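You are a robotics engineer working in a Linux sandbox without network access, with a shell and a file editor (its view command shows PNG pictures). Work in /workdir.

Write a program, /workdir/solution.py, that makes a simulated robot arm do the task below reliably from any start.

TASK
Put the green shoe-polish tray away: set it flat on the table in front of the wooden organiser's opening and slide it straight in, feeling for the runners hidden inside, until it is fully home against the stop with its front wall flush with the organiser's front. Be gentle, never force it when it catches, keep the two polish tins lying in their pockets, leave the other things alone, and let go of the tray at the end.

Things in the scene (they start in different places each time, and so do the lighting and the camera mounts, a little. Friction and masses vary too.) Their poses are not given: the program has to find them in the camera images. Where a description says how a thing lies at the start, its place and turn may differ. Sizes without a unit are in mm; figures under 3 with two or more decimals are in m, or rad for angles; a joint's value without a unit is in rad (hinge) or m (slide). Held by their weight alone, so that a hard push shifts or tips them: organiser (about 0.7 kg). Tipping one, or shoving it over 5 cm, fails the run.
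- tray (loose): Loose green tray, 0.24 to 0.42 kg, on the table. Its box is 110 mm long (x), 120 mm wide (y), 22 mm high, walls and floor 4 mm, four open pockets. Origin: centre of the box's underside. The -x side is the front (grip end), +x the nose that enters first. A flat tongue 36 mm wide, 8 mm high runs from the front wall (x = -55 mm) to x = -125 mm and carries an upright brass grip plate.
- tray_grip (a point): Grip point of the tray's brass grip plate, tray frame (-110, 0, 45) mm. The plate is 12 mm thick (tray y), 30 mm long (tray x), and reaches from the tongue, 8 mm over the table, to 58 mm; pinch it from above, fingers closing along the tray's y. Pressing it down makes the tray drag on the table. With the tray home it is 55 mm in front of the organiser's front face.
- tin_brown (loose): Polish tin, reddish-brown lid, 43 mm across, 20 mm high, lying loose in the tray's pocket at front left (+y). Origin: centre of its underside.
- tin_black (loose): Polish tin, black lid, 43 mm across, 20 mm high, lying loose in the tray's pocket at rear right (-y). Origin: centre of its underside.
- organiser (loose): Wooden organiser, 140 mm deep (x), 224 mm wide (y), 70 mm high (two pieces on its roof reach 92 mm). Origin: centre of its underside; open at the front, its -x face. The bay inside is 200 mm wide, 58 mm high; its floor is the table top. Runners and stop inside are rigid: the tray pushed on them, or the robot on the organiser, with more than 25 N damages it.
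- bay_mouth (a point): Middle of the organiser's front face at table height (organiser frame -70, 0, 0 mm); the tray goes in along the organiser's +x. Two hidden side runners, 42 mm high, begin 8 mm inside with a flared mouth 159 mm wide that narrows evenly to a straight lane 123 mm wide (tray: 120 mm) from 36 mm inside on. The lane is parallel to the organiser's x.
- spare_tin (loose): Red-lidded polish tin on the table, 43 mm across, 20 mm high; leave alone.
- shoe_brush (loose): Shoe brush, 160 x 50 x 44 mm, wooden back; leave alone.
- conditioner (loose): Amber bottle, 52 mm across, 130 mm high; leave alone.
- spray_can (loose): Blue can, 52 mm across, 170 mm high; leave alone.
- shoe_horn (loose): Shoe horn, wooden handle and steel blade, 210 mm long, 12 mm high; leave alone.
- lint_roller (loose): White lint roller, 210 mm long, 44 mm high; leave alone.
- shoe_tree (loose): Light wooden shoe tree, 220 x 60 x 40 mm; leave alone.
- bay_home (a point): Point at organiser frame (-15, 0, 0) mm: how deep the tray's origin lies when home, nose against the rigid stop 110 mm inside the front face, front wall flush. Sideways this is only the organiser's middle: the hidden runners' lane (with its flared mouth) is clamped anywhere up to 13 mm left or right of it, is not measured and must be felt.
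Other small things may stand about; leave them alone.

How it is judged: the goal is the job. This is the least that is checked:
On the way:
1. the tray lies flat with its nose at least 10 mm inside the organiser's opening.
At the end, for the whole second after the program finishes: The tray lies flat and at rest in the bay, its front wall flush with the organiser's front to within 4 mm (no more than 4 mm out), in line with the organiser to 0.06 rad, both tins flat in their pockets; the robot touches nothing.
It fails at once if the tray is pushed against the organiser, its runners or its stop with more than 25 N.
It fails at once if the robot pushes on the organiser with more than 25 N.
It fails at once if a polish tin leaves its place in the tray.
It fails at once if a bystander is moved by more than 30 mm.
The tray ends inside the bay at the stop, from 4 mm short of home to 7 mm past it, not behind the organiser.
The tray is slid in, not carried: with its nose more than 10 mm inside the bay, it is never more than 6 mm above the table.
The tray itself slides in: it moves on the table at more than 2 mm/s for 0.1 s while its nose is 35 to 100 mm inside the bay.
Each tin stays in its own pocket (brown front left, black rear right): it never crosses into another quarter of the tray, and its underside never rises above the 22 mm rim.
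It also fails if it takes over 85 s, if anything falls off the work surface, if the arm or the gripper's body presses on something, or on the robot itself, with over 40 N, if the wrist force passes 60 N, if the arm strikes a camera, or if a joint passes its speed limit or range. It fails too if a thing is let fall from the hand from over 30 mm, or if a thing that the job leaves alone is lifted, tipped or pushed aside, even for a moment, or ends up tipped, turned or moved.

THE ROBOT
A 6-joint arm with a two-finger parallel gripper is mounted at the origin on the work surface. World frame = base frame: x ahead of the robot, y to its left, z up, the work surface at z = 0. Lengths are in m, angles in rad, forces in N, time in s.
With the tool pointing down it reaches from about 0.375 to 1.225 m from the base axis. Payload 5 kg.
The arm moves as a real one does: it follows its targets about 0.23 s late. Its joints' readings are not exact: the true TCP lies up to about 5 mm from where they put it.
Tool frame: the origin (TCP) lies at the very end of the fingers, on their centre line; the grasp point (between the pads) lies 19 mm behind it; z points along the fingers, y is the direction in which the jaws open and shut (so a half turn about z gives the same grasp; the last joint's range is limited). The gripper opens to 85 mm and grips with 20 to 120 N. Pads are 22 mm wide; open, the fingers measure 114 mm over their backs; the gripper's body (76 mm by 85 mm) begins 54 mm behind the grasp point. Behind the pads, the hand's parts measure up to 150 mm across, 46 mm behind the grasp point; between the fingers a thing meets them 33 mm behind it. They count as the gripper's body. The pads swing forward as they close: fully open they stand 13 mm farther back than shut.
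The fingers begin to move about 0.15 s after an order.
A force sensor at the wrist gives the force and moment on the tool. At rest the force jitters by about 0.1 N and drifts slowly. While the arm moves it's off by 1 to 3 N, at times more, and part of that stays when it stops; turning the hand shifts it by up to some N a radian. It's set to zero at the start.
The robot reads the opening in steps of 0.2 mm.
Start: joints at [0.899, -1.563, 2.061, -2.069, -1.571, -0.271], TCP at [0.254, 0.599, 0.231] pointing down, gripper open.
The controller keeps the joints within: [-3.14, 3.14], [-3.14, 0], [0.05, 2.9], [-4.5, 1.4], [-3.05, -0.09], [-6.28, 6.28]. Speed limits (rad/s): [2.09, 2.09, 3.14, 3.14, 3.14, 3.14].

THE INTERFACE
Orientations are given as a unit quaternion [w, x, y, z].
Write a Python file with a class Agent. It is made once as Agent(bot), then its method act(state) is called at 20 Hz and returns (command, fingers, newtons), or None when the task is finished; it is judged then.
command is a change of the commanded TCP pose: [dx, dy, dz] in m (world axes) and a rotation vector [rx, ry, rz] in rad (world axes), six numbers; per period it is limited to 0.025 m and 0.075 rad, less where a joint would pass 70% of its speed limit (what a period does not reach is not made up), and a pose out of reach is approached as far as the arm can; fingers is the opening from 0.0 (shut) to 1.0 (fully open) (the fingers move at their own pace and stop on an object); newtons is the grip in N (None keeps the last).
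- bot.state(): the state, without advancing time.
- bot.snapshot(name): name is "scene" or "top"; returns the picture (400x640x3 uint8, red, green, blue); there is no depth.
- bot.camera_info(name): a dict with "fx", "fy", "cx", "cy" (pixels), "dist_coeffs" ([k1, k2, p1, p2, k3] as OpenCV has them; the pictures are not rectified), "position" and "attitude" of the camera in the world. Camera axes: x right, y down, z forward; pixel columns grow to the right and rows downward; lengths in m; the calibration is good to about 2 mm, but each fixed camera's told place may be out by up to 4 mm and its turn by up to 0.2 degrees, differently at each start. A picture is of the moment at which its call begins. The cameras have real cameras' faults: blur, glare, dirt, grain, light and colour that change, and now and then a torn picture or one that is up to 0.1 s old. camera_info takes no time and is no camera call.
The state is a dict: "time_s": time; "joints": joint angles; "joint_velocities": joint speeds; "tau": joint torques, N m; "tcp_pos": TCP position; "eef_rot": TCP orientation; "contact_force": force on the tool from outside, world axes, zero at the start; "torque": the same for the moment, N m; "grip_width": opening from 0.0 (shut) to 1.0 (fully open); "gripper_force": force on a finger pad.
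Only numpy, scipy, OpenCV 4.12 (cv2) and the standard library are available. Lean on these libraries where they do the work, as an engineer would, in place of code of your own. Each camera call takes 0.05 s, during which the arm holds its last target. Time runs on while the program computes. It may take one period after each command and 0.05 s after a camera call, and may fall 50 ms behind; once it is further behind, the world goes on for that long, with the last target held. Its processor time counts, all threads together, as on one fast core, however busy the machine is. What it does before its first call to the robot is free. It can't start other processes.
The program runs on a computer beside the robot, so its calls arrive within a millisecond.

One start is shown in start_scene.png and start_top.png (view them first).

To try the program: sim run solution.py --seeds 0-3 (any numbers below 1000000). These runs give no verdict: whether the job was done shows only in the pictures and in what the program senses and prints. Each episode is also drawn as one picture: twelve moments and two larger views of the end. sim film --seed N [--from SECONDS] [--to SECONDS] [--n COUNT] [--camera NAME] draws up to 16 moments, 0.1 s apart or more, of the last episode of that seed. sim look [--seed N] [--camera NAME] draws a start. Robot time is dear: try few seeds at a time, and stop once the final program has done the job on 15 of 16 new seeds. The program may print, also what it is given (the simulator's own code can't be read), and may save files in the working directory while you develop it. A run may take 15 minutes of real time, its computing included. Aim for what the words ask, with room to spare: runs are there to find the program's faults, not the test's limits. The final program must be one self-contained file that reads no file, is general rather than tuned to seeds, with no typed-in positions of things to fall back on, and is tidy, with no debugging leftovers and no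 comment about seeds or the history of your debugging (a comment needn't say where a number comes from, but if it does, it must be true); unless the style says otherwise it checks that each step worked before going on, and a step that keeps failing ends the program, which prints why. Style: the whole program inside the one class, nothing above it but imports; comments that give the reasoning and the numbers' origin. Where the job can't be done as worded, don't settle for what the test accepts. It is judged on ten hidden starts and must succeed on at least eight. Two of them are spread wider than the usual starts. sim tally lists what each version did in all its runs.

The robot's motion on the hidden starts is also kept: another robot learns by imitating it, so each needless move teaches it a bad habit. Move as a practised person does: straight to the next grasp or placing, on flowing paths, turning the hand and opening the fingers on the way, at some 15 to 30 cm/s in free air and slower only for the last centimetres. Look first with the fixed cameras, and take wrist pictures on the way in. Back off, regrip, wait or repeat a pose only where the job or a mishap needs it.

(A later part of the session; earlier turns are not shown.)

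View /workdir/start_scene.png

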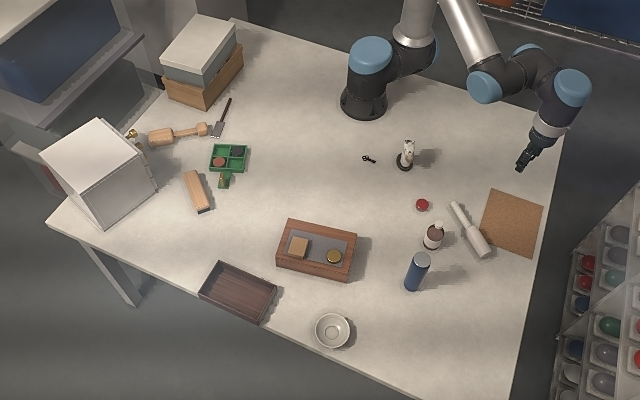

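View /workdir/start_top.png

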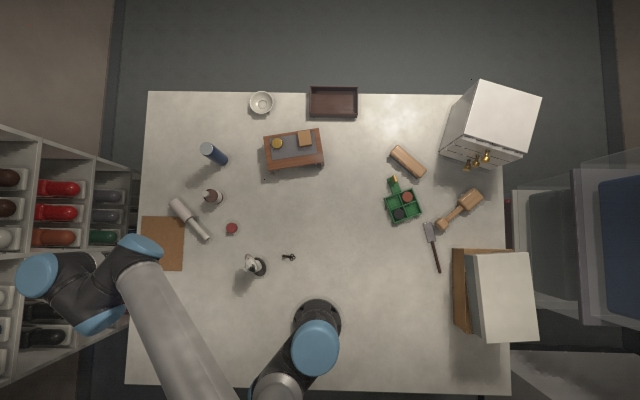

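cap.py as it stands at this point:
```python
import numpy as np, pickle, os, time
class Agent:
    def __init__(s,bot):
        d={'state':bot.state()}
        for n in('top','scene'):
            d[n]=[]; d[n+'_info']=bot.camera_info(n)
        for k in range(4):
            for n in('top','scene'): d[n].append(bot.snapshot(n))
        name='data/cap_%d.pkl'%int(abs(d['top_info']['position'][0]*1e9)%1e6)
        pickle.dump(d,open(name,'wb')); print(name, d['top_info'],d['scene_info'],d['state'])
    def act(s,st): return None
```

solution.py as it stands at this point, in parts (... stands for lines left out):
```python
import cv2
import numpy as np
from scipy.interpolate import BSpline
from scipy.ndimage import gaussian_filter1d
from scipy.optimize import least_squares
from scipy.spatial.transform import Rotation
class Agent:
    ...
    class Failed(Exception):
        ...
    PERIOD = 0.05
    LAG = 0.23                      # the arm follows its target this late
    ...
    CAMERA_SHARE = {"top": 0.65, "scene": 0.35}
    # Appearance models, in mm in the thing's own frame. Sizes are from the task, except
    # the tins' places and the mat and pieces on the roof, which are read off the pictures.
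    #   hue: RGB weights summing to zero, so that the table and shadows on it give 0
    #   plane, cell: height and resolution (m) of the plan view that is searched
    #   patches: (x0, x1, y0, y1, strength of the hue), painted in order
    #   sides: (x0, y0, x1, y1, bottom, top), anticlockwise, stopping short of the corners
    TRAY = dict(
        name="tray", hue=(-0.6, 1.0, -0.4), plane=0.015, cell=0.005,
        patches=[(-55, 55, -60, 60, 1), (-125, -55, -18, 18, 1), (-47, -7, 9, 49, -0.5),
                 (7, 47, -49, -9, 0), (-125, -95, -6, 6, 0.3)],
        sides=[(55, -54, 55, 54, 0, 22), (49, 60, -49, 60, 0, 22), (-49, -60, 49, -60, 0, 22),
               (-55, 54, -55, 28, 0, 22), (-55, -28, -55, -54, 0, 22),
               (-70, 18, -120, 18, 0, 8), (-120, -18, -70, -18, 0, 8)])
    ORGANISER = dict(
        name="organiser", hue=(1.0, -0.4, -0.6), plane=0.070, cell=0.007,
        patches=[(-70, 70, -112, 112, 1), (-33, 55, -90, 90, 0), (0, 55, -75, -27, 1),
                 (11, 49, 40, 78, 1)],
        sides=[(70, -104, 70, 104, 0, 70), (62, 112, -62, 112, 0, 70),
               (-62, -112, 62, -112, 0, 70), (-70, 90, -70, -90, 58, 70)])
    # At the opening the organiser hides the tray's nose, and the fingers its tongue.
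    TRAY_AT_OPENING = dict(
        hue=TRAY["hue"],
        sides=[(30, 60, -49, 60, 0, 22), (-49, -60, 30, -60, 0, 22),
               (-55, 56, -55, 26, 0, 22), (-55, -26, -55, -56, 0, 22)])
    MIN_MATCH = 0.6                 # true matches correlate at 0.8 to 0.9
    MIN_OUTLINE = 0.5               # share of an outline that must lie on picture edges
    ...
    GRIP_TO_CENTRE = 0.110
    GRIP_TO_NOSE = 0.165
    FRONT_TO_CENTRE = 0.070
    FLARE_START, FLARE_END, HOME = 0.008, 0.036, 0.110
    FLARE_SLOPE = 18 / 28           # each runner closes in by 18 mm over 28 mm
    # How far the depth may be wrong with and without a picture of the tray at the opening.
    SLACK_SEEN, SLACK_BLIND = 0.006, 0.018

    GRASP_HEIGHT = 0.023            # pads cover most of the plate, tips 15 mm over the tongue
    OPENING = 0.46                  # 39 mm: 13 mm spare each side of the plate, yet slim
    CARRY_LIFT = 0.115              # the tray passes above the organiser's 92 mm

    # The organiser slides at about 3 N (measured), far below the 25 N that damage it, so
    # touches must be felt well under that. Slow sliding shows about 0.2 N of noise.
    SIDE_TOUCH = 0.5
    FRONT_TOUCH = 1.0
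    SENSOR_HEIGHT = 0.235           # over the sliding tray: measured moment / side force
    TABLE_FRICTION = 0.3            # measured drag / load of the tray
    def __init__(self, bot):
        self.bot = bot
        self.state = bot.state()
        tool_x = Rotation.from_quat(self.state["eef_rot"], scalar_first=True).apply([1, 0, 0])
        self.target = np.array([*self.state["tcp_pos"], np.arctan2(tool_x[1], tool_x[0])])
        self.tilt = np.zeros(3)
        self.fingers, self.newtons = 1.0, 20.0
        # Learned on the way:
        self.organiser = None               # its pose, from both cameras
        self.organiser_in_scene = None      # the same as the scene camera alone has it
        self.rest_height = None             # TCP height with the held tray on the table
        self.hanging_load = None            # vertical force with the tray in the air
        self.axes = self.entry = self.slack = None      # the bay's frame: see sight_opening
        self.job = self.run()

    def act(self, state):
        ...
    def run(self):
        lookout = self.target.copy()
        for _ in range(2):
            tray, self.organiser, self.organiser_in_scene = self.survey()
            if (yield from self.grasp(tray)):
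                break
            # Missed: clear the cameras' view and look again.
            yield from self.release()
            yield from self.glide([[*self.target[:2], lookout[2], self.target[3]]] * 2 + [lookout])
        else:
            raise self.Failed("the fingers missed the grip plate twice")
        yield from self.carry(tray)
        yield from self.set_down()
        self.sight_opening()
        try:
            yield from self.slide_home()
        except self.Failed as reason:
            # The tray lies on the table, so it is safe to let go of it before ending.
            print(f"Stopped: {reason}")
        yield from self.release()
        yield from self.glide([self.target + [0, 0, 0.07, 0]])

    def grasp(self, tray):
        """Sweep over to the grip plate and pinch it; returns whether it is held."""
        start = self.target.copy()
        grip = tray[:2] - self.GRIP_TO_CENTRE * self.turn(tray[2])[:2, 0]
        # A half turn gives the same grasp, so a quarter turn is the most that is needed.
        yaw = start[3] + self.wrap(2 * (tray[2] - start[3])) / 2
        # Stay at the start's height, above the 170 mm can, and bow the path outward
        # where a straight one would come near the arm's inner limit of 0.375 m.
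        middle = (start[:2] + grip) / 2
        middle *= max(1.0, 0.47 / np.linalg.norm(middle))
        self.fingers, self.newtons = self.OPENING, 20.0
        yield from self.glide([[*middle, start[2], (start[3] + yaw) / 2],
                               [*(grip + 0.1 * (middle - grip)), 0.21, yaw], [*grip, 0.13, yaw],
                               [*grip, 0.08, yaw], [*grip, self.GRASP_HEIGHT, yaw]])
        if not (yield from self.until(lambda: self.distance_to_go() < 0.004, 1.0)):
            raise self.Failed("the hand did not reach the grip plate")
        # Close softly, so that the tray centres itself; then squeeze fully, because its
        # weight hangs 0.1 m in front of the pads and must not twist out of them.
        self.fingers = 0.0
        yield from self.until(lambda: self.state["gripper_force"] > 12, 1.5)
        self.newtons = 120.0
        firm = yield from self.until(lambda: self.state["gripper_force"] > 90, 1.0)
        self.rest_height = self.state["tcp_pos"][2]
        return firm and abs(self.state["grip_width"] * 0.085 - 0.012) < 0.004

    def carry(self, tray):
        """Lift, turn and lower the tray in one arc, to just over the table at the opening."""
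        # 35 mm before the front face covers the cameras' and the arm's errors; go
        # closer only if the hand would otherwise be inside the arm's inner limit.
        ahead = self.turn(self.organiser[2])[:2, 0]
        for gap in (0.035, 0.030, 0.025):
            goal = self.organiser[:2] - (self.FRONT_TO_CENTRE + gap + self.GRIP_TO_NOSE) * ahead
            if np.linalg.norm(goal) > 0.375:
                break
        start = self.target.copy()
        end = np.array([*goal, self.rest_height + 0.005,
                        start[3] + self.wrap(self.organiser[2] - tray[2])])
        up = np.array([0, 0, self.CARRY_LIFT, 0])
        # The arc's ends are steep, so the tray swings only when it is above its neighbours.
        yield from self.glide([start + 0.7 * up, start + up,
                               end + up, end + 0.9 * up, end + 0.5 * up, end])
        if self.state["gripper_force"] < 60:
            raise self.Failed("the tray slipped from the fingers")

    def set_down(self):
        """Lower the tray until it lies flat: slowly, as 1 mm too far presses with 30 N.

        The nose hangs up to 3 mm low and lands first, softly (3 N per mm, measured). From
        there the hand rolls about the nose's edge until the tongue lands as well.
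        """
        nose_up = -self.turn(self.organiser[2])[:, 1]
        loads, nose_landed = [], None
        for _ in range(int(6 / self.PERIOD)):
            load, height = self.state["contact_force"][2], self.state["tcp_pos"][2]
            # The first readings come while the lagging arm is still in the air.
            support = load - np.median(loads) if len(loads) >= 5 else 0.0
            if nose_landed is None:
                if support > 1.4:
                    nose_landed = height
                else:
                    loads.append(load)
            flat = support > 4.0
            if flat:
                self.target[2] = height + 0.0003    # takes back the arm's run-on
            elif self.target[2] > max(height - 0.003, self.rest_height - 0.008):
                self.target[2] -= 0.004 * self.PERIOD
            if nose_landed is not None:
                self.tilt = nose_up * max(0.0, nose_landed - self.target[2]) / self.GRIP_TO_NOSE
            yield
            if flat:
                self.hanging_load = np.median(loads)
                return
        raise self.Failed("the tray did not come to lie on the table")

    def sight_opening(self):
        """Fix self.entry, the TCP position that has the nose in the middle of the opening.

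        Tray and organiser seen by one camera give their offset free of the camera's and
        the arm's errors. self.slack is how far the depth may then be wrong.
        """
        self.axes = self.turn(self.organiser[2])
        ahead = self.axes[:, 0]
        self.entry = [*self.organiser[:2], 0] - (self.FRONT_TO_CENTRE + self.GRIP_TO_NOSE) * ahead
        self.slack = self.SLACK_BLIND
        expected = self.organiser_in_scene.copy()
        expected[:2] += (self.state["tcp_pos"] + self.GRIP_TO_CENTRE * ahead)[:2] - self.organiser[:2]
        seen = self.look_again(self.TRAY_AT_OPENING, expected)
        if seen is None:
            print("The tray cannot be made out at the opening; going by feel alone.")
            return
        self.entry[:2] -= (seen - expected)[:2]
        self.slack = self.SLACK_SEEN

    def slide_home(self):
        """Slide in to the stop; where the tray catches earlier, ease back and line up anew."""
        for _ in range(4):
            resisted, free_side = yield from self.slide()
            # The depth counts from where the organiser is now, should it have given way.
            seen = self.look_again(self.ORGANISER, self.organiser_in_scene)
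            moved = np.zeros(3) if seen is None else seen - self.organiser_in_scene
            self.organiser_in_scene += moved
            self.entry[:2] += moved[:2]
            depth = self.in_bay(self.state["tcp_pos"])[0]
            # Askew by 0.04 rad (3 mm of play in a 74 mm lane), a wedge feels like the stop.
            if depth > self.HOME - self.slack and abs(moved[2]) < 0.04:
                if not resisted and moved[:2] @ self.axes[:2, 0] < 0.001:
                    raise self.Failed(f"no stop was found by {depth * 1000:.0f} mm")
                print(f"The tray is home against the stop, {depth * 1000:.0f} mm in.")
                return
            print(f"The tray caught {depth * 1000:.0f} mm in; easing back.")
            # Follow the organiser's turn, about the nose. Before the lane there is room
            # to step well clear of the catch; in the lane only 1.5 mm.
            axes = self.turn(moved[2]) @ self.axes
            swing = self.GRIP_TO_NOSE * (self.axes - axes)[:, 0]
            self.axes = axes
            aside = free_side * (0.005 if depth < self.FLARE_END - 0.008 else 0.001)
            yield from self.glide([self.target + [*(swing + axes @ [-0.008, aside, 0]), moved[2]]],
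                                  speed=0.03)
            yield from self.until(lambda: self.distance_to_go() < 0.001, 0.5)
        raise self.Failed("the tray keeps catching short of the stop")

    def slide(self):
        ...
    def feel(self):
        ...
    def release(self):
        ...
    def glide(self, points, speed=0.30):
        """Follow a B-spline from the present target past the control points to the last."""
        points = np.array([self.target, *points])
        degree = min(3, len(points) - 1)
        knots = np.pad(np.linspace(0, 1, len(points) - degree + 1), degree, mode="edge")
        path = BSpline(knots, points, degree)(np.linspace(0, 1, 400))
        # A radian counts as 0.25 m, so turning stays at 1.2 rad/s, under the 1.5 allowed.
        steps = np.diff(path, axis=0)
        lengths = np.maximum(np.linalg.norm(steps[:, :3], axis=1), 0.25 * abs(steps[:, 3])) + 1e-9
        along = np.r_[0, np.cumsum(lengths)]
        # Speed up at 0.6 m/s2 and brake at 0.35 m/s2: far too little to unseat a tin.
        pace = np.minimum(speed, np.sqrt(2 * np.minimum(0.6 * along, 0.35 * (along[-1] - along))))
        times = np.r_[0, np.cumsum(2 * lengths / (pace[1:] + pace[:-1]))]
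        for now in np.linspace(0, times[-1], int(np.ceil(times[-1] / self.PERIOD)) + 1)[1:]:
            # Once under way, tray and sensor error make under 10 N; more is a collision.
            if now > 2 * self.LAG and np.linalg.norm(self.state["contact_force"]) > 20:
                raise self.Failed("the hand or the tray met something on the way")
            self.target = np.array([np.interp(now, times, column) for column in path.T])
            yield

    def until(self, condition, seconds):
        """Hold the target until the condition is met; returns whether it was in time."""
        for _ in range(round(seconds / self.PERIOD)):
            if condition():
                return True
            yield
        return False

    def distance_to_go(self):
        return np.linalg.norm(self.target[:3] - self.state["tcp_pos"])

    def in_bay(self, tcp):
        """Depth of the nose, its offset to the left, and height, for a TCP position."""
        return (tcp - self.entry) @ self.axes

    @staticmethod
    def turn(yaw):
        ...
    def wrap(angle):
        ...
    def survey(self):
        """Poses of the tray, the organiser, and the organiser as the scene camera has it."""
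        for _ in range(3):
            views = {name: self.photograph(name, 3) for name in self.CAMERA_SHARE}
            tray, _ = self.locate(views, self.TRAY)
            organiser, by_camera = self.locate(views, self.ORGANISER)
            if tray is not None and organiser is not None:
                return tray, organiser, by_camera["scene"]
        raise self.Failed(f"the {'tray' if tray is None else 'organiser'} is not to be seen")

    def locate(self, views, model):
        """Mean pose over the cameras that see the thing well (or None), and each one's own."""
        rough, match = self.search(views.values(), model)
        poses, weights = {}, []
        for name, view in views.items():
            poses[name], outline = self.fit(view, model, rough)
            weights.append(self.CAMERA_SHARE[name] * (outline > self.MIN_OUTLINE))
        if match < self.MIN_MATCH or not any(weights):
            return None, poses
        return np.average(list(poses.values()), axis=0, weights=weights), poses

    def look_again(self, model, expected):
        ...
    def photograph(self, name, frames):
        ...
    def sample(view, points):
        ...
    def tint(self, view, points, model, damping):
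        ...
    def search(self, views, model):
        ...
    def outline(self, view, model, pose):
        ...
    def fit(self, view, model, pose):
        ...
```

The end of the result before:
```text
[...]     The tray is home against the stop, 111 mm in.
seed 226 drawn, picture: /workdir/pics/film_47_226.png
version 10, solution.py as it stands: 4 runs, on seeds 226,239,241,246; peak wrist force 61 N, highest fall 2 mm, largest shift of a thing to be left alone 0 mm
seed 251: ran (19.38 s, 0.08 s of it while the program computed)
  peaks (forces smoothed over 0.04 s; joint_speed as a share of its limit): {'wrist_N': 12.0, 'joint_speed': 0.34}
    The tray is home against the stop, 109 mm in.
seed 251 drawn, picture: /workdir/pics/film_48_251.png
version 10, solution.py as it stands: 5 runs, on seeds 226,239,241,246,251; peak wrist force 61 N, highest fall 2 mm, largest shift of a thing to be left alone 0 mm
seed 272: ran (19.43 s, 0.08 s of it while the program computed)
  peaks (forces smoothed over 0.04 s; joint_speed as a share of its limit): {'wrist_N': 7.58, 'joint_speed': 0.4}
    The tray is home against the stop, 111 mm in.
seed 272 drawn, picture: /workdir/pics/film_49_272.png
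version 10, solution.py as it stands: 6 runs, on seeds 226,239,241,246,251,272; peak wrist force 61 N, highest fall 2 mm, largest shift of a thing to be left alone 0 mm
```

```bash
cd /workdir; sim run cap.py --seeds 246,225,273,242,223,221,243,247 > cap.log; awk '/^seed [0-9]+:/{s=$2;sub(":","",s)} /data\/cap_/{system("mv "$1" data/s"s".pkl")}' cap.log
cat > rel.py <<'E'
import pickle,numpy as np,glob,re
from solution import Agent
class Bot:
    def __init__(s,d): s.d=d;s.k=0
    def camera_info(s,n): return s.d[n+'_info']
    def snapshot(s,n): s.k+=1;return s.d[n][s.k%4]
def scenes():
    for f in sorted(glob.glob('data/s*.pkl')+glob.glob('data/r???.pkl')):
        d=pickle.load(open(f,'rb'));a=Agent.__new__(Agent)
        if 'views' in d:
            V=dict(zip(('top','scene'),d['views']))
            for v in V.values(): v['image']=v['image'].astype(np.float32)
        else: a.bot=Bot(d);V={n:a.photograph(n,3) for n in('top','scene')}
        yield int(re.findall(r'\d+',f)[0]),a,V,a.locate(V,a.TRAY)[0],a.locate(V,a.ORGANISER)[0]
if __name__=='__main__':
  import cv2
  for s,a,V,t,o in scenes():
    g=(t[:2]-.11*a.turn(t[2])[:2,0]-o[:2])@a.turn(o[2])[:2,:2]
    if np.linalg.norm(g)<.26 or s>200: print(s,(g*1e3).round(),round(a.wrap(t[2]-o[2]),2))
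  D=pickle.load(open('data/r105.pkl','rb'));v=D['views'][2];v['image']=v['image'].astype(np.float32);o=D['organiser_in_scene']
  p=[l for l in D['log'] if l[0]=='slide'][0][2]['tcp_pos'].copy();p[:2]+=(o-D['organiser'])[:2];p[2]=0
  z,y=np.mgrid[.2:0:600j,-.1:.1:600j];I=(a.sample(v,np.dstack([0*y,y,z])@a.turn(o[2]).T+p)*190).clip(0,255).astype(np.uint8)[...,::-1].copy()
  for k in range(0,600,60): cv2.line(I,(k,0),(k,600),(0,0,255));cv2.line(I,(0,k),(600,k),(0,0,255))
  F=cv2.imread('pics/film_46_246.png')[840:1040,750:950]
  cv2.imwrite('m.png',np.hstack([I,cv2.resize(F,(600,600),interpolation=cv2.INTER_CUBIC)]))
E
python3 rel.py
```

View /workdir/m.png

```text
101 [-127.   -3.] -2.15
102 [-109. -194.] -1.63
103 [ -91. -204.] -2.45
106 [-145. -200.] -2.21
114 [-179. -183.] -1.14
10 [-138. -202.] 1.92
221 [ -46. -197.] -2.76
223 [-134. -300.] 1.39
225 [ -54. -165.] -1.94
242 [-163. -187.] -0.19
243 [-285. -586.] 1.25
246 [-101.   -7.] -2.47
247 [-179. -429.] 1.48
273 [ -73. -172.] -2.19
```

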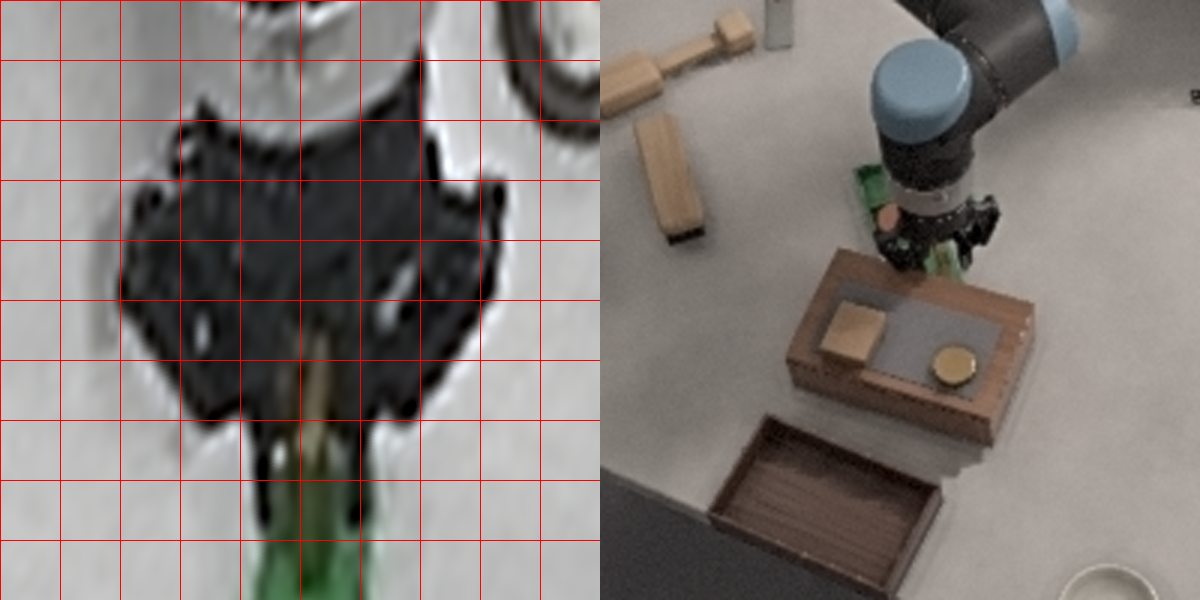

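```bash
cd /workdir; cat > bt.py <<'E'
import numpy as np,cv2
from rel import scenes
T=[];acc=[]
for s,a,V,t,o in scenes():
    x,y=np.mgrid[.2:.7:.004,-.1:.6:.004];G=np.dstack([x,y,0*x+.10]);S=[]
    for v in V.values():
        rgb=a.sample(v,G);f=np.log(rgb.clip(.05))@np.float32([1,-.8,-.8])
        g=(f*100+100).clip(0,255).astype(np.uint8);f=(g.astype(np.float32)-cv2.medianBlur(g,31))/100
        S.append(f)
    m=cv2.GaussianBlur(np.minimum(*S).clip(0,.4),(0,0),3)
    q=(G[...,:2]-o[:2])@a.turn(o[2])[:2,:2];m[(q[...,0]>-.12)&(abs(q[...,1])<.16)]=0;m[np.hypot(x-t[0],y-t[1])<.15]=0
    i=np.unravel_index(m.argmax(),m.shape);near=(q[...,0]>-.37)&(abs(q[...,1])<.12)
    print(s,'%.2f'%m[i],(q[i]*1e3).round(),'near %.2f'%m[near].max(),(q[near][m[near].argmax()]*1e3).round())
    u,w=np.mgrid[-.07:.07:120j,-.07:.07:120j];I=[np.ascontiguousarray((a.sample(v,np.dstack([u+x[i],w+y[i],0*u+.1]))*190).clip(0,255).astype(np.uint8)[...,::-1]) for v in V.values()]
    for k in I: cv2.circle(k,(60,60),22,(0,255,0))
    c=np.hstack(I);cv2.putText(c,str(s),(2,14),0,.5,(0,0,255));T.append(c)
cv2.imwrite('m.png',np.vstack([np.hstack(T[i:i+6]) for i in range(0,36,6)]))
E
python3 bt.py
```

View /workdir/m.png

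```text
100 0.15 [-404.  267.] near 0.00 [-248.  105.]
101 0.25 [-240.  397.] near 0.00 [-121.   40.]
102 0.21 [-263.  148.] near 0.04 [-268.  120.]
103 0.28 [-84. 409.] near 0.01 [-237.   -5.]
104 0.20 [-280.  -39.] near 0.20 [-280.  -39.]
105 0.17 [-54. 187.] near 0.08 [-366.   80.]
106 0.29 [-132.  354.] near 0.01 [-367.  -17.]
107 0.15 [-159.  208.] near 0.00 [-363.   47.]
108 0.19 [-212.  237.] near 0.01 [-368.  -33.]
109 0.22 [-184.  149.] near 0.06 [-369.   32.]
110 0.17 [-415.  203.] near 0.01 [-292.  -70.]
111 0.14 [-93. 233.] near 0.01 [-341.  -89.]
112 0.28 [-217.  216.] near 0.01 [-356.  -56.]
113 0.19 [-45. 364.] near 0.03 [-359.   41.]
114 0.19 [-141.  592.] near 0.01 [-233.  -39.]
115 0.08 [-52. 228.] near 0.01 [-129.   72.]
0 0.23 [-135.  335.] near 0.01 [-279.  115.]
1 0.23 [-120.  356.] near 0.00 [-222.   86.]
10 0.15 [-474.  224.] near 0.00 [-368.   49.]
11 0.20 [-219.  301.] near 0.00 [-232.   50.]
2 0.34 [-66. 361.] near 0.01 [-140.   98.]
221 0.24 [-41. 265.] near 0.02 [-210.   24.]
223 0.20 [-85. 327.] near 0.01 [-368.  -19.]
225 0.31 [-133.  321.] near 0.01 [-188.   53.]
242 0.22 [-122.  333.] near 0.03 [-369.  118.]
243 0.13 [-149.  180.] near 0.08 [-354.   93.]
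246 0.19 [-144.  449.] near 0.00 [-324.  -13.]
247 0.14 [-155.  381.] near 0.01 [-330.  117.]
273 0.25 [-145.  410.] near 0.01 [-341.   31.]
3 0.24 [-205.  226.] near 0.01 [-121. -109.]
4 0.22 [-222.  319.] near 0.01 [-261.  -93.]
5 0.24 [-76. 330.] near 0.03 [-369.   96.]
6 0.20 [-200.  285.] near 0.01 [-370.   65.]
7 0.13 [-211.  169.] near 0.01 [-256.  -78.]
8 0.21 [-137.  314.] near 0.00 [-325.   82.]
9 0.13 [-86. 204.] near 0.07 [-369.  119.]
```

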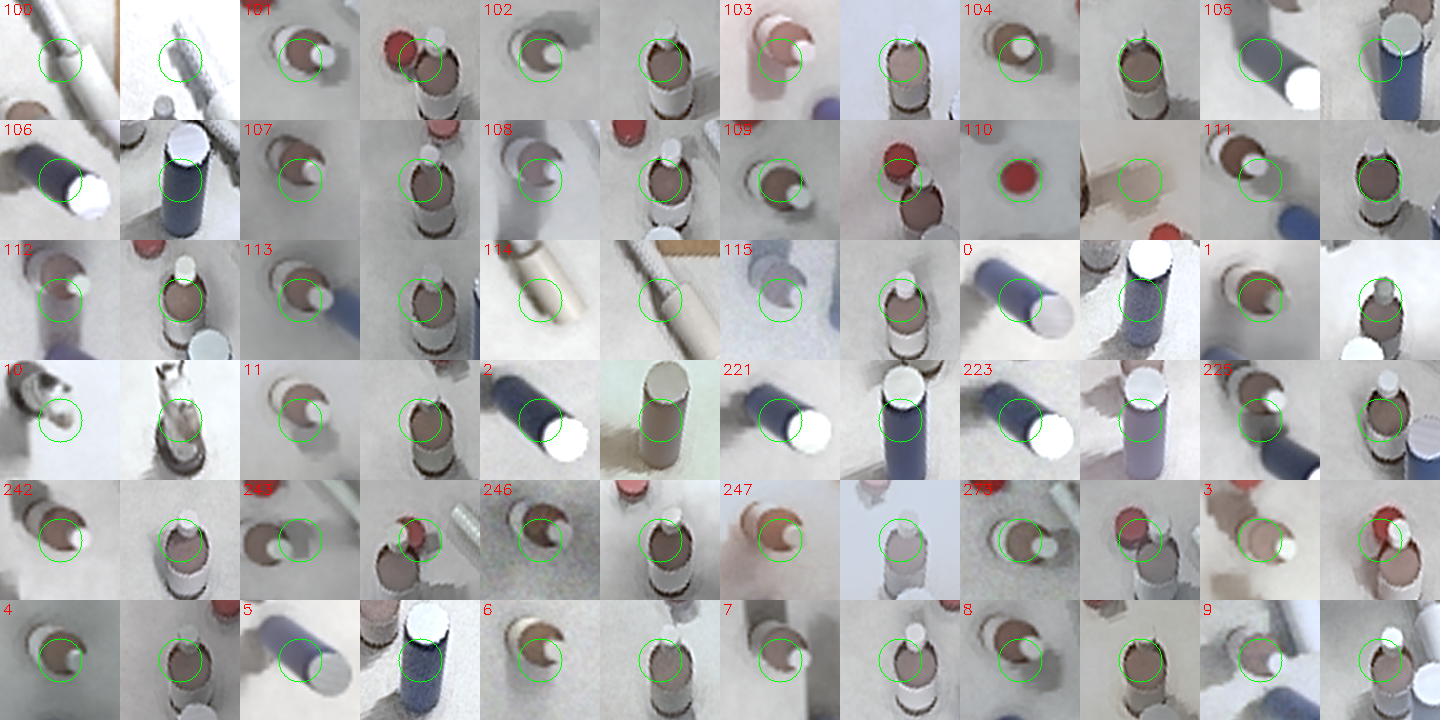

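```bash
cd /workdir; python3 - <<'E'
s=open('solution.py').read()
def rep(a,b):
    global s
    assert s.count(a)==1,a
    s=s.replace(a,b)
def body(a,b,new):
    global s
    s=s[:s.index(a)]+new+s[s.index(b):]
rep('name="tray", ','');rep('name="organiser", ','')
rep('''    CARRY_LIFT = 0.115 ''','''    TIP_HEIGHT = 0.043              # holds the plate's top 15 mm, knuckles above the 70 mm roof
    TIP_OPENING = 0.36              # 31 mm, to fit beside the organiser
    CARRY_LIFT = 0.115 ''')
rep('''        self.rest_height = None ''','''        self.bystander = None               # place of a tall thing near the opening, if any
        self.rest_height = None ''')
rep("tray, self.organiser, self.organiser_in_scene = self.survey()","tray = self.survey()")
rep('''        try:
            yield from self.slide_home()''','''        try:
            if self.bystander is not None:
                yield from self.edge_to_middle()
            yield from self.slide_home()''')
body("    def grasp(","    def set_down(",'''    def grasp(self, tray):
        """Sweep over to the grip plate and pinch it; returns whether it is held."""
        along = self.turn(tray[2])[:2, 0]
        grip = tray[:2] - self.GRIP_TO_CENTRE * along
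        # A half turn gives the same grasp, so a quarter turn is the most that is needed.
        yaw = self.target[3] + self.wrap(2 * (tray[2] - self.target[3])) / 2
        shift = self.shift_for_room(grip, tray[2])
        if shift is None:
            yield from self.reach(grip, self.GRASP_HEIGHT, yaw, self.OPENING)
        else:
            # Draw the tray clear by the plate's top, at its end farther from the organiser,
            # then take the full hold that carrying needs.
            tip = grip + 0.005 * np.sign(shift @ along) * along
            yield from self.reach(tip, self.TIP_HEIGHT, yaw, self.TIP_OPENING)
            if not (yield from self.pinch(60.0)):
                return False
            yield from self.glide([self.target + [*shift, 0.001, 0]])
            yield from self.arrive(0.002)
            yield from self.release()
            yield from self.glide([[*(grip + shift), self.GRASP_HEIGHT, yaw]])
        # Full force, as the weight hangs 0.1 m in front of the pads and must not twist out.
        return (yield from self.pinch(120.0))

    def shift_for_room(self, grip, yaw):
        """How the tray must move for the knuckles to clear the organiser; None if they do."""
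        # At the roof's height the part-open hand is about 104 mm by 32 mm.
        corners = np.array([[1, 1], [1, -1], [-1, 1], [-1, -1]])
        hand_axes, box_axes = self.turn(yaw)[:2, :2].T, self.turn(self.organiser[2])[:2, :2].T
        hand = grip + (corners * [0.016, 0.052]) @ hand_axes
        box = self.organiser[:2] + (corners * [0.070, 0.112]) @ box_axes
        # Two rectangles are apart if there is a gap along one of their sides' normals.
        normals = np.vstack([box_axes, -box_axes, hand_axes, -hand_axes])
        gaps = (hand @ normals.T).min(axis=0) - (box @ normals.T).max(axis=0)
        # 10 mm covers the cameras' and the arm's errors; once moving it, make that 20 mm.
        return None if gaps.max() > 0.010 else (0.020 - gaps.max()) * normals[gaps.argmax()]

    def reach(self, place, height, yaw, opening):
        # Stay at the start's height, above the 170 mm can, and bow the path outward
        # where a straight one would come near the arm's inner limit of 0.375 m.
        start = self.target.copy()
        middle = (start[:2] + place) / 2
        middle *= max(1.0, 0.47 / np.linalg.norm(middle))
        self.fingers = opening
        yield from self.glide([[*middle, start[2], (start[3] + yaw) / 2],
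                               [*(place + 0.1 * (middle - place)), 0.21, yaw],
                               [*place, height + 0.11, yaw], [*place, height + 0.06, yaw],
                               [*place, height, yaw]])

    def pinch(self, newtons):
        """Close softly, so the tray centres itself, then squeeze; is the 12 mm plate held?"""
        yield from self.arrive(0.004)       # the rest is made up before the fingers touch
        self.fingers, self.newtons = 0.0, 20.0
        yield from self.until(lambda: self.state["gripper_force"] > 12, 1.5)
        self.newtons = newtons
        firm = yield from self.until(lambda: self.state["gripper_force"] > 0.75 * newtons, 1.0)
        self.rest_height = self.state["tcp_pos"][2]
        return firm and abs(self.state["grip_width"] * 0.085 - 0.012) < 0.004

    def carry(self, tray):
        """Lift, turn and lower the tray in one arc, to just over the table at the opening."""
        aside, lift = 0.0, self.CARRY_LIFT
        if self.bystander is not None:
            # Pass above it (the tallest is 170 mm) and land 105 mm to its side: half the
            # shut hand's 126 mm, half a bottle's 52 mm, and 16 mm to spare.
            aside = -np.copysign(max(0.0, 0.105 - abs(self.bystander[1])), self.bystander[1])
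            lift = 0.19
        # 35 mm before the front face covers the cameras' and the arm's errors; go
        # closer only if the hand would otherwise be inside the arm's inner limit.
        axes = self.turn(self.organiser[2])[:2, :2]
        for gap in (0.035, 0.030, 0.025):
            back = self.FRONT_TO_CENTRE + gap + self.GRIP_TO_NOSE
            goal = self.organiser[:2] + axes @ [-back, aside]
            if np.linalg.norm(goal) > 0.375:
                break
        start = self.target.copy()
        end = np.array([*goal, self.rest_height + 0.005,
                        start[3] + self.wrap(self.organiser[2] - tray[2])])
        up = np.array([0, 0, lift, 0])
        # The arc's ends are steep, so the tray swings only when it is above its neighbours.
        yield from self.glide([start + 0.7 * up, start + up,
                               end + up, end + 0.9 * up, end + 0.5 * up, end])
        if self.state["gripper_force"] < 60:
            raise self.Failed("the tray slipped from the fingers")

''')
rep('''    def slide_home(self):''','''    def edge_to_middle(self):
        """Slide round a bystander: forward first, then across with the nose in the opening.

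        The nose fits the 200 mm bay within 40 mm of its middle, and stays short of the runners.
        """
        _, lateral, height = self.in_bay(self.target[:3])
        near = np.clip(lateral, -0.028, 0.028)
        outside, inside = -self.slack - 0.001, self.FLARE_START - self.slack
        path = [(outside, lateral), (outside, near), (inside, near), (inside, 0.0)]
        yield from self.glide([[*(self.entry + self.axes @ [*point, height]), self.target[3]]
                               for point in path], speed=0.05)
        yield from self.arrive(0.001)

    def slide_home(self):''')
rep("yield from self.until(lambda: self.distance_to_go() < 0.001, 0.5)","yield from self.arrive(0.001)")
body("    def distance_to_go(","    def in_bay(",'''    def arrive(self, within):
        """Let the lagging arm catch up with its target."""
        def there():
            return np.linalg.norm(self.target[:3] - self.state["tcp_pos"]) < within
        if not (yield from self.until(there, 1.0)):
            raise self.Failed("the hand did not reach its target")

''')
s=s.replace("self.arrive(0.001)","self.arrive(0.0015)")
rep('''        """Poses of the tray, the organiser, and the organiser as the scene camera has it."""''','''        """Find the organiser and what stands near its opening; returns the tray's pose."""''')
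rep('''                return tray, organiser, by_camera["scene"]
''','''                self.organiser, self.organiser_in_scene = organiser, by_camera["scene"]
                self.bystander = self.find_bystander(views.values(), tray)
                return tray
''')
rep('''    def locate(self,''','''    def find_bystander(self, views, tray):
        """Place (organiser frame) of a tall thing where the hand is to come down, or None.

        Drawn on a plane 100 mm up, about the bottle's shoulder, the two views show a spot
        darker or browner than the table at the same place only if a thing reaches that high.
        """
        x, y = np.mgrid[-0.42:-0.06:0.004, -0.2:0.2:0.004]
        grid = np.dstack([x, y, np.full_like(x, 0.1)]) @ self.turn(self.organiser[2]).T
        grid[..., :2] += self.organiser[:2]
        contrasts = []
        for view in views:
            dark = np.log(self.sample(view, grid).clip(0.05)) @ [1.0, -0.8, -0.8]
            percent = (100 + 100 * dark).clip(0, 255).astype(np.uint8)
            contrasts.append(percent.astype(np.float32) - cv2.medianBlur(percent, 31))
        score = cv2.GaussianBlur(np.minimum(*contrasts).clip(0, 40), (0, 0), 3)
        score *= (x > -0.34) & (x < -0.13) & (abs(y) < 0.11)
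        score *= np.linalg.norm(grid[..., :2] - tray[:2], axis=-1) > 0.15
        if score.max() < 12:        # the bottle scores about 20, bare table under 5
            return None
        best = score.argmax()
        place = np.array([x.flat[best], y.flat[best]])
        # With the nose at the opening the hand reaches back to -255 mm and 63 mm to each side.
        if place[0] > -0.262 and abs(place[1]) < 0.070:
            raise self.Failed("a tall thing stands before the opening and would be pushed aside")
        return place

    def locate(self,''')
rep("make under 10 N; more is a collision","make under 10 N; twice that is a collision")
open('solution.py','w').write(s)
E
python3 - <<'E'
from rel import scenes
for s,a,V,t,o in scenes():
    a.organiser=o;b=a.find_bystander(V.values(),t);r=a.shift_for_room(t[:2]-.11*a.turn(t[2])[:2,0],t[2])
    if b is not None or r is not None: print(s,b,r)
E
for s in 246 101 104; do sim run solution.py --seeds $s | grep -v -e printed: -e '^1 run'; sim tally | grep 'as it stands'; done; sim film --seed 246 --from 3.6 --to 9.6 --n 12 --camera scene > f.log; cp $(grep -o '/workdir/pics/.*png' f.log) f.png
```

View /workdir/f.png

```text
101 None [-0.01562348 -0.00056752]
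104 [-0.28 -0.04] None
246 None [-0.03412807 -0.00291199]
seed 246: ran (21.09 s, 0.09 s of it while the program computed)
  peaks (forces smoothed over 0.04 s; joint_speed as a share of its limit): {'wrist_N': 8.57, 'joint_speed': 0.4}
    The tray is home against the stop, 111 mm in.
seed 246 drawn, picture: /workdir/pics/film_58_246.png
version 11, solution.py as it stands: 1 runs, on seeds 246; peak wrist force 9 N, highest fall 2 mm, largest shift of a thing to be left alone 0 mm
seed 101: ran (20.72 s, 0.07 s of it while the program computed)
  peaks (forces smoothed over 0.04 s; joint_speed as a share of its limit): {'wrist_N': 8.79, 'joint_speed': 0.4}
    The tray is home against the stop, 110 mm in.
seed 101 drawn, picture: /workdir/pics/film_59_101.png
version 11, solution.py as it stands: 2 runs, on seeds 101,246; peak wrist force 9 N, highest fall 2 mm, largest shift of a thing to be left alone 0 mm
seed 104: ran (21.33 s, 0.08 s of it while the program computed)
  peaks (forces smoothed over 0.04 s; joint_speed as a share of its limit): {'wrist_N': 10.08, 'joint_speed': 0.32}
    The tray is home against the stop, 110 mm in.
seed 104 drawn, picture: /workdir/pics/film_60_104.png
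version 11, solution.py as it stands: 3 runs, on seeds 101,104,246; peak wrist force 10 N, highest fall 4 mm, largest shift of a thing to be left alone 0 mm
```

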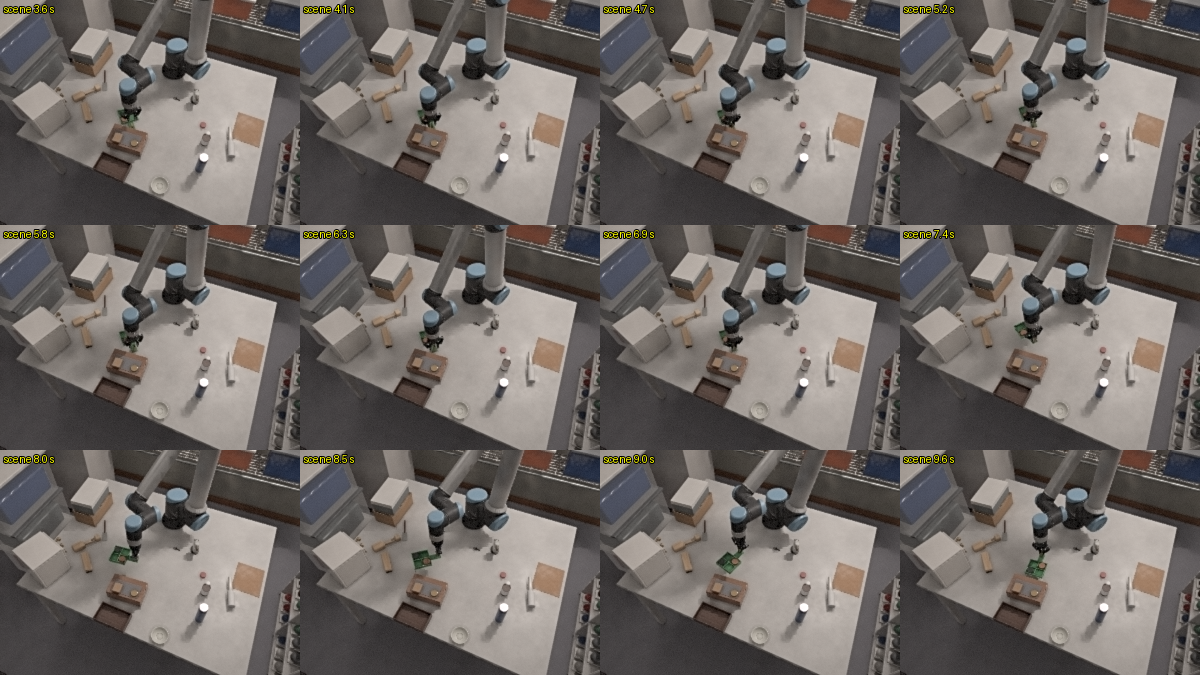

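```bash
cd /workdir; for r in 500-507 508-515; do sim run solution.py --seeds $r | grep -v -e printed: -e drawn; sim tally | grep 'as it stands'; done; python3 -c "
import cv2,glob,numpy as np
T=[]
for s in range(500,516):
    f=glob.glob(f'pics/film_*_{s}.png')[0];i=cv2.resize(cv2.imread(f)[875:1035,810:1000],(400,337),interpolation=cv2.INTER_CUBIC);cv2.putText(i,str(s),(2,16),0,.6,(0,0,255));T.append(i)
cv2.imwrite('m.png',np.vstack([np.hstack(T[i:i+4]) for i in range(0,16,4)]))"
```

View /workdir/m.png

```text
seed 500: ran (19.67 s, 0.07 s of it while the program computed)
  peaks (forces smoothed over 0.04 s; joint_speed as a share of its limit): {'wrist_N': 12.08, 'joint_speed': 0.36}
    The tray is home against the stop, 110 mm in.
seed 501: ran (18.13 s, 0.08 s of it while the program computed)
  peaks (forces smoothed over 0.04 s; joint_speed as a share of its limit): {'wrist_N': 10.21, 'joint_speed': 0.34}
    The tray is home against the stop, 111 mm in.
seed 502: ran (18.98 s, 0.08 s of it while the program computed)
  peaks (forces smoothed over 0.04 s; joint_speed as a share of its limit): {'wrist_N': 11.62, 'joint_speed': 0.43}
    The tray is home against the stop, 113 mm in.
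seed 503: ran (17.92 s, 0.07 s of it while the program computed)
  peaks (forces smoothed over 0.04 s; joint_speed as a share of its limit): {'wrist_N': 7.75, 'joint_speed': 0.35}
    The tray is home against the stop, 110 mm in.
seed 504: ran (17.83 s, 0.08 s of it while the program computed)
  peaks (forces smoothed over 0.04 s; joint_speed as a share of its limit): {'wrist_N': 6.6, 'joint_speed': 0.35}
    The tray is home against the stop, 111 mm in.
seed 505: ran (18.07 s, 0.07 s of it while the program computed)
  peaks (forces smoothed over 0.04 s; joint_speed as a share of its limit): {'wrist_N': 9.15, 'joint_speed': 0.34}
    The tray is home against the stop, 109 mm in.
seed 506: ran (18.08 s, 0.08 s of it while the program computed)
  peaks (forces smoothed over 0.04 s; joint_speed as a share of its limit): {'wrist_N': 14.2, 'joint_speed': 0.38}
    The tray is home against the stop, 109 mm in.
seed 507: ran (19.88 s, 0.08 s of it while the program computed)
  peaks (forces smoothed over 0.04 s; joint_speed as a share of its limit): {'wrist_N': 13.7, 'joint_speed': 0.52}
    The tray is home against the stop, 110 mm in.
8 run
version 11, solution.py as it stands: 11 runs, on seeds 101,104,246,500-507; peak wrist force 14 N, highest fall 4 mm, largest shift of a thing to be left alone 0 mm
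seed 508: ran (18.48 s, 0.08 s of it while the program computed)
  peaks (forces smoothed over 0.04 s; joint_speed as a share of its limit): {'wrist_N': 14.53, 'joint_speed': 0.54}
    The tray is home against the stop, 108 mm in.
seed 509: ran (18.52 s, 0.07 s of it while the program computed)
  peaks (forces smoothed over 0.04 s; joint_speed as a share of its limit): {'wrist_N': 9.63, 'joint_speed': 0.41}
    The tray is home against the stop, 110 mm in.
seed 510: ran (18.23 s, 0.08 s of it while the program computed)
  peaks (forces smoothed over 0.04 s; joint_speed as a share of its limit): {'wrist_N': 13.14, 'joint_speed': 0.34}
    The tray is home against the stop, 110 mm in.
seed 511: ran (19.48 s, 0.08 s of it while the program computed)
  peaks (forces smoothed over 0.04 s; joint_speed as a share of its limit): {'wrist_N': 6.74, 'joint_speed': 0.44}
    The tray is home against the stop, 112 mm in.
seed 512: ran (17.77 s, 0.07 s of it while the program computed)
  peaks (forces smoothed over 0.04 s; joint_speed as a share of its limit): {'wrist_N': 14.88, 'joint_speed': 0.38}
    The tray is home against the stop, 111 mm in.
seed 513: ran (19.77 s, 0.07 s of it while the program computed)
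  peaks (forces smoothed over 0.04 s; joint_speed as a share of its limit): {'wrist_N': 11.72, 'joint_speed': 0.53}
    The tray is home against the stop, 111 mm in.
seed 514: ran (8.82 s, 0.07 s of it while the program computed)
  peaks (forces smoothed over 0.04 s; joint_speed as a share of its limit): {'wrist_N': 39.37, 'joint_speed': 0.41}
    Stopped: the hand or the tray met something on the way
seed 515: ran (17.97 s, 0.07 s of it while the program computed)
  peaks (forces smoothed over 0.04 s; joint_speed as a share of its limit): {'wrist_N': 12.01, 'joint_speed': 0.34}
    The tray is home against the stop, 113 mm in.
8 run
version 11, solution.py as it stands: 19 runs, on seeds 101,104,246,500-515; peak wrist force 39 N, highest fall 8 mm, largest shift of a thing to be left alone 186 mm
```

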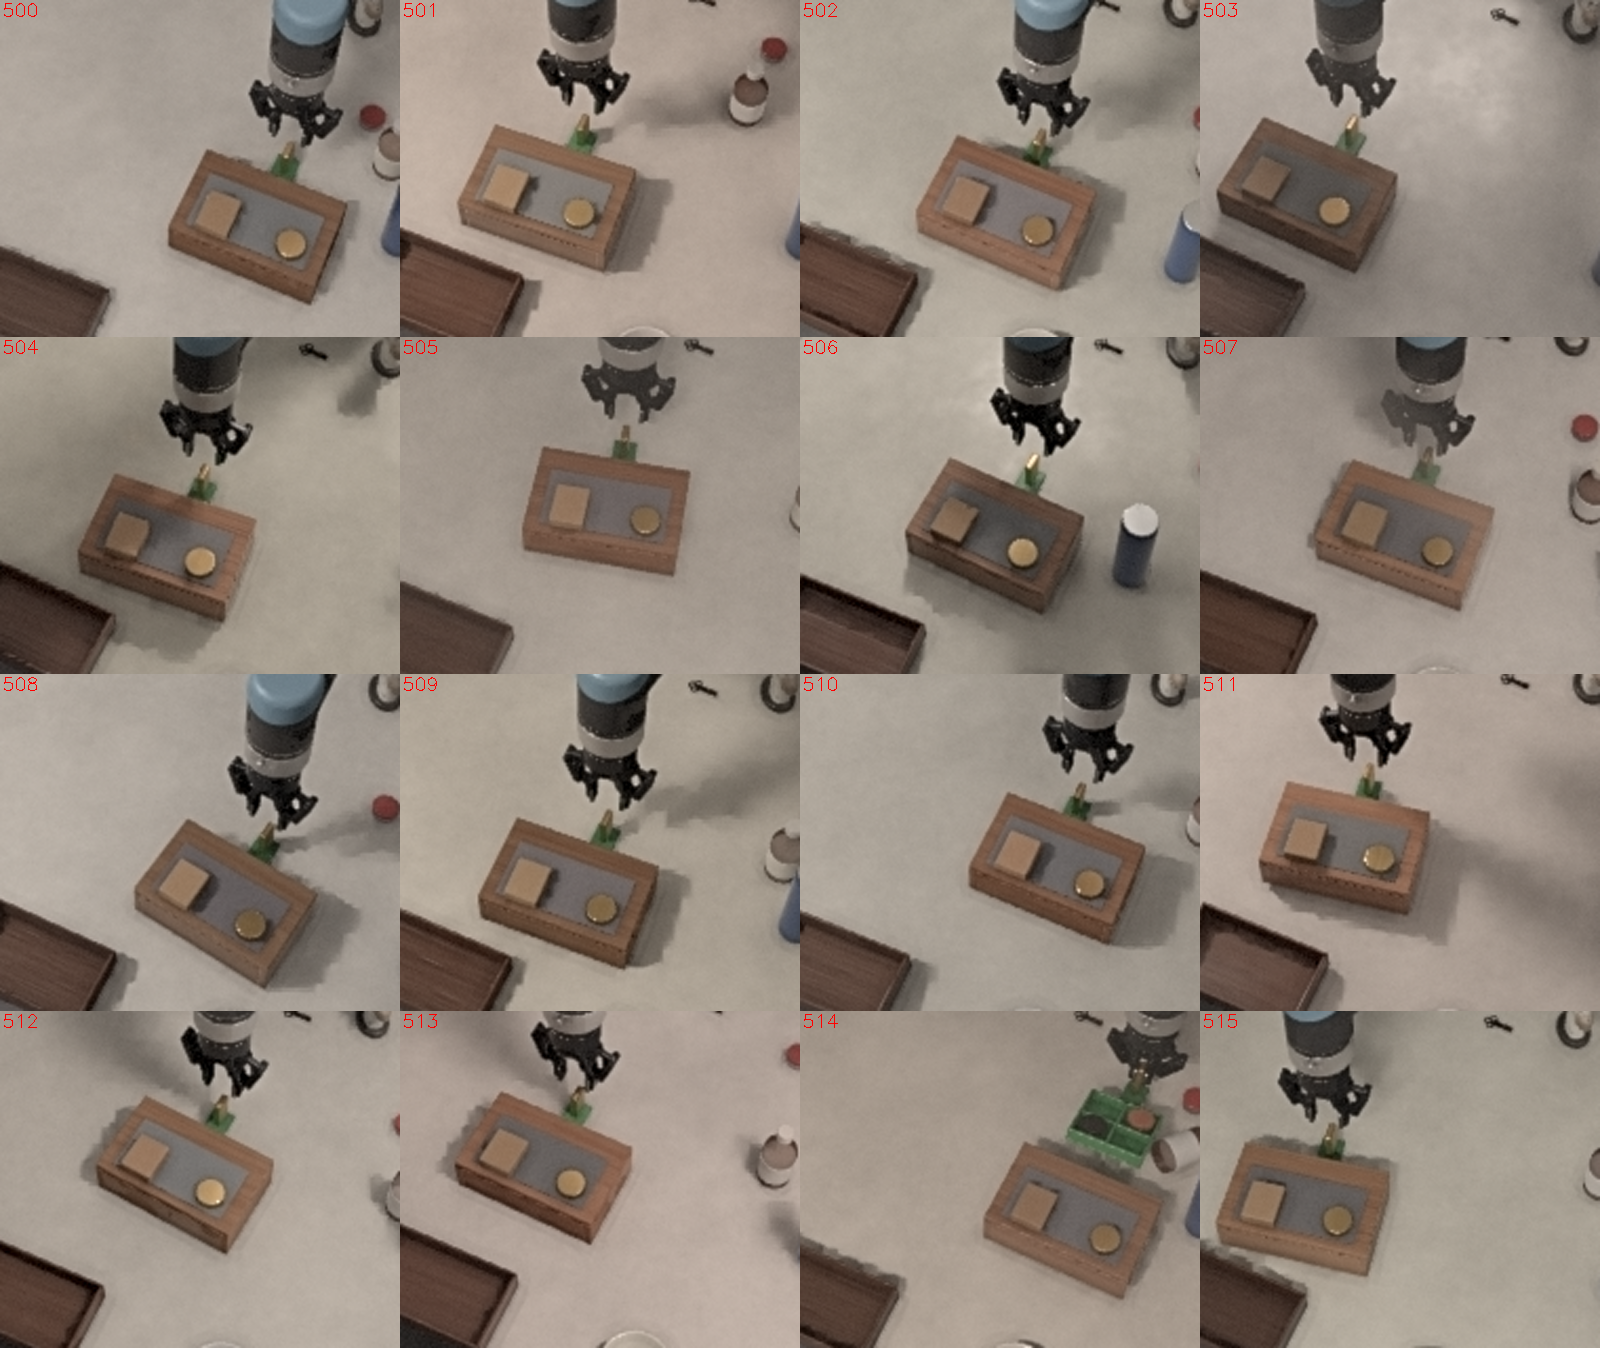

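```bash
cd /workdir; sim run cap.py --seeds 514 > cap.log; mv $(grep -o 'data/cap_[0-9]*.pkl' cap.log) data/s514.pkl; python3 - <<'E'
import pickle,numpy as np,cv2
from rel import Bot,Agent
a=Agent.__new__(Agent);a.bot=Bot(pickle.load(open('data/s514.pkl','rb')));t=a.survey();o=a.organiser;print(t,o,a.bystander)
x,y=np.mgrid[0:-.36:500j,.18:-.18:500j];I=[]
for n,z in(('top',0),('top',.1),('scene',.1)):
    i=np.ascontiguousarray((a.sample(a.photograph(n,3),np.dstack([x,y,0*x+z])@a.turn(o[2]).T+[*o[:2],0])*190).clip(0,255).astype(np.uint8)[...,::-1])
    cv2.rectangle(i,(167,146),(333,299),(0,255,0));I.append(i)
cv2.imwrite('m.png',np.hstack(I))
E
```

View /workdir/m.png

```text
[ 0.45763524 -0.1934233   0.32873219] [0.64112571 0.23497671 6.24590089] None
```

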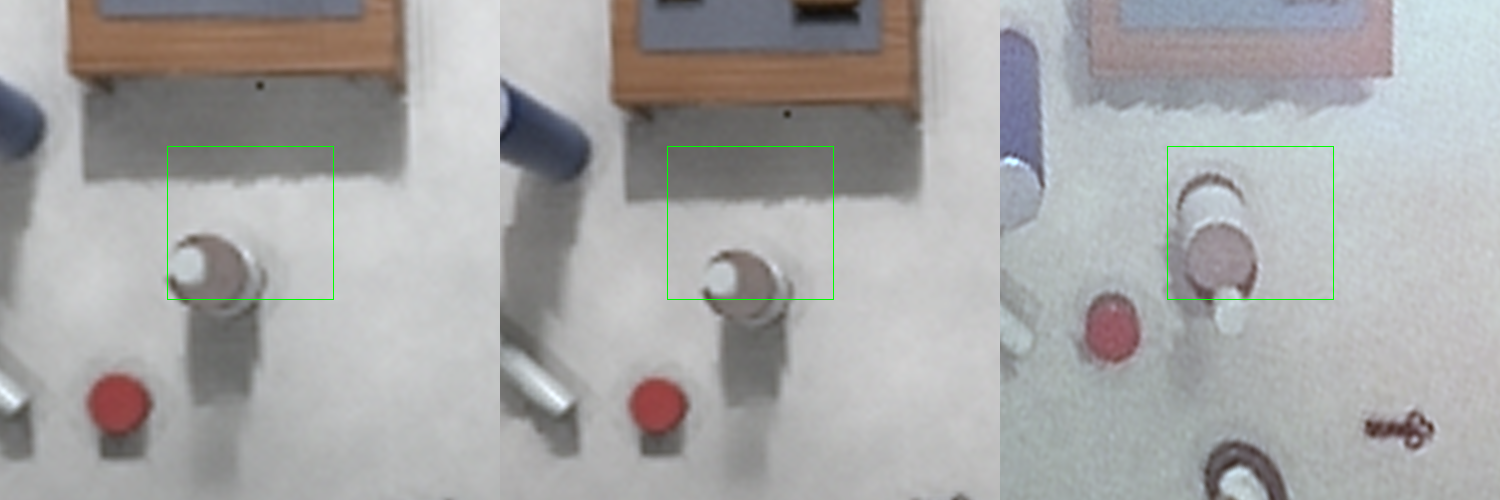

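```bash
cd /workdir; python3 - <<'E'
s=open('solution.py').read()
def rep(a,b):
    global s
    assert s.count(a)==1,a
    s=s.replace(a,b)
rep("self.find_bystander(views.values(), tray)","self.find_bystander(views, by_camera, tray)")
rep("def find_bystander(self, views, tray)","def find_bystander(self, views, organisers, tray)")
rep('''        grid = np.dstack([x, y, np.full_like(x, 0.1)]) @ self.turn(self.organiser[2]).T
        grid[..., :2] += self.organiser[:2]
        contrasts = []
        for view in views:
''','''        contrasts = []
        for name, view in views.items():
            # Placing each view by its own sight of the organiser cancels its mounting error.
            pose = organisers[name]
            grid = np.dstack([x, y, np.full_like(x, 0.1)]) @ self.turn(pose[2]).T + [*pose[:2], 0]
''')
open('solution.py','w').write(s)
E
sim run cap.py --seeds 500-513,515 > cap.log; awk '/^seed [0-9]+:/{s=$2;sub(":","",s)} /data\/cap_/{system("mv "$1" data/s"s".pkl")}' cap.log
python3 - <<'E'
from rel import scenes
G={};exec(open('solution.py').read().replace("        if score.max() < 12","        self.sc=score.max()\n        if score.max() < 12"),G);A=G['Agent'];S=[]
for s,_,V,t,o in scenes():
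    a=A.__new__(A);a.organiser,c=a.locate(V,a.ORGANISER)
    try:b=a.find_bystander(V,c,t)
    except A.Failed as e:b=str(e)
    S.append((round(float(a.sc),1),s,b))
print(len(S),*sorted(S,key=lambda r:-r[0])[:7],sep='\n')
E
```

```text
52
(21.5, 104, array([-0.276, -0.032]))
(19.9, 500, array([-0.2  ,  0.108]))
(11.4, 514, None)
(5.6, 243, None)
(2.7, 109, None)
(1.9, 113, None)
(1.8, 221, None)
```

```bash
cd /workdir; sed -i 's/if score.max() < 12: .*/if score.max() < 9:         # the bottle scores 11 to 22, a clear table under 6/' solution.py; grep -n "score.max() <" solution.py; grep -niE "seed|pickle|open\(|imwrite|debug" solution.py; sim run solution.py --seeds 104,500,514 | grep -v printed:; sim tally | tail -2
```

```text
468:        if score.max() < 9:         # the bottle scores 11 to 22, a clear table under 6
seed 104: ran (22.13 s, 0.08 s of it while the program computed)
  peaks (forces smoothed over 0.04 s; joint_speed as a share of its limit): {'wrist_N': 10.21, 'joint_speed': 0.32}
    The tray is home against the stop, 111 mm in.
seed 500: ran (19.67 s, 0.07 s of it while the program computed)
  peaks (forces smoothed over 0.04 s; joint_speed as a share of its limit): {'wrist_N': 12.08, 'joint_speed': 0.36}
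    The tray is home against the stop, 110 mm in.
seed 514: ran (1.67 s, 0.07 s of it while the program computed)
  peaks (forces smoothed over 0.04 s; joint_speed as a share of its limit): {'wrist_N': 0.02, 'joint_speed': 0.0}
    Stopped: a tall thing stands before the opening and would be pushed aside
seed 104 drawn, picture: /workdir/pics/film_95_104.png
seed 500 drawn, picture: /workdir/pics/film_95_500.png
3 run
version 11, solution.py: 19 runs, on seeds 101,104,246,500-515; peak wrist force 39 N, highest fall 8 mm, largest shift of a thing to be left alone 186 mm
version 12, solution.py as it stands: 3 runs, on seeds 104,500,514; peak wrist force 12 N, highest fall 3 mm, largest shift of a thing to be left alone 0 mm
```

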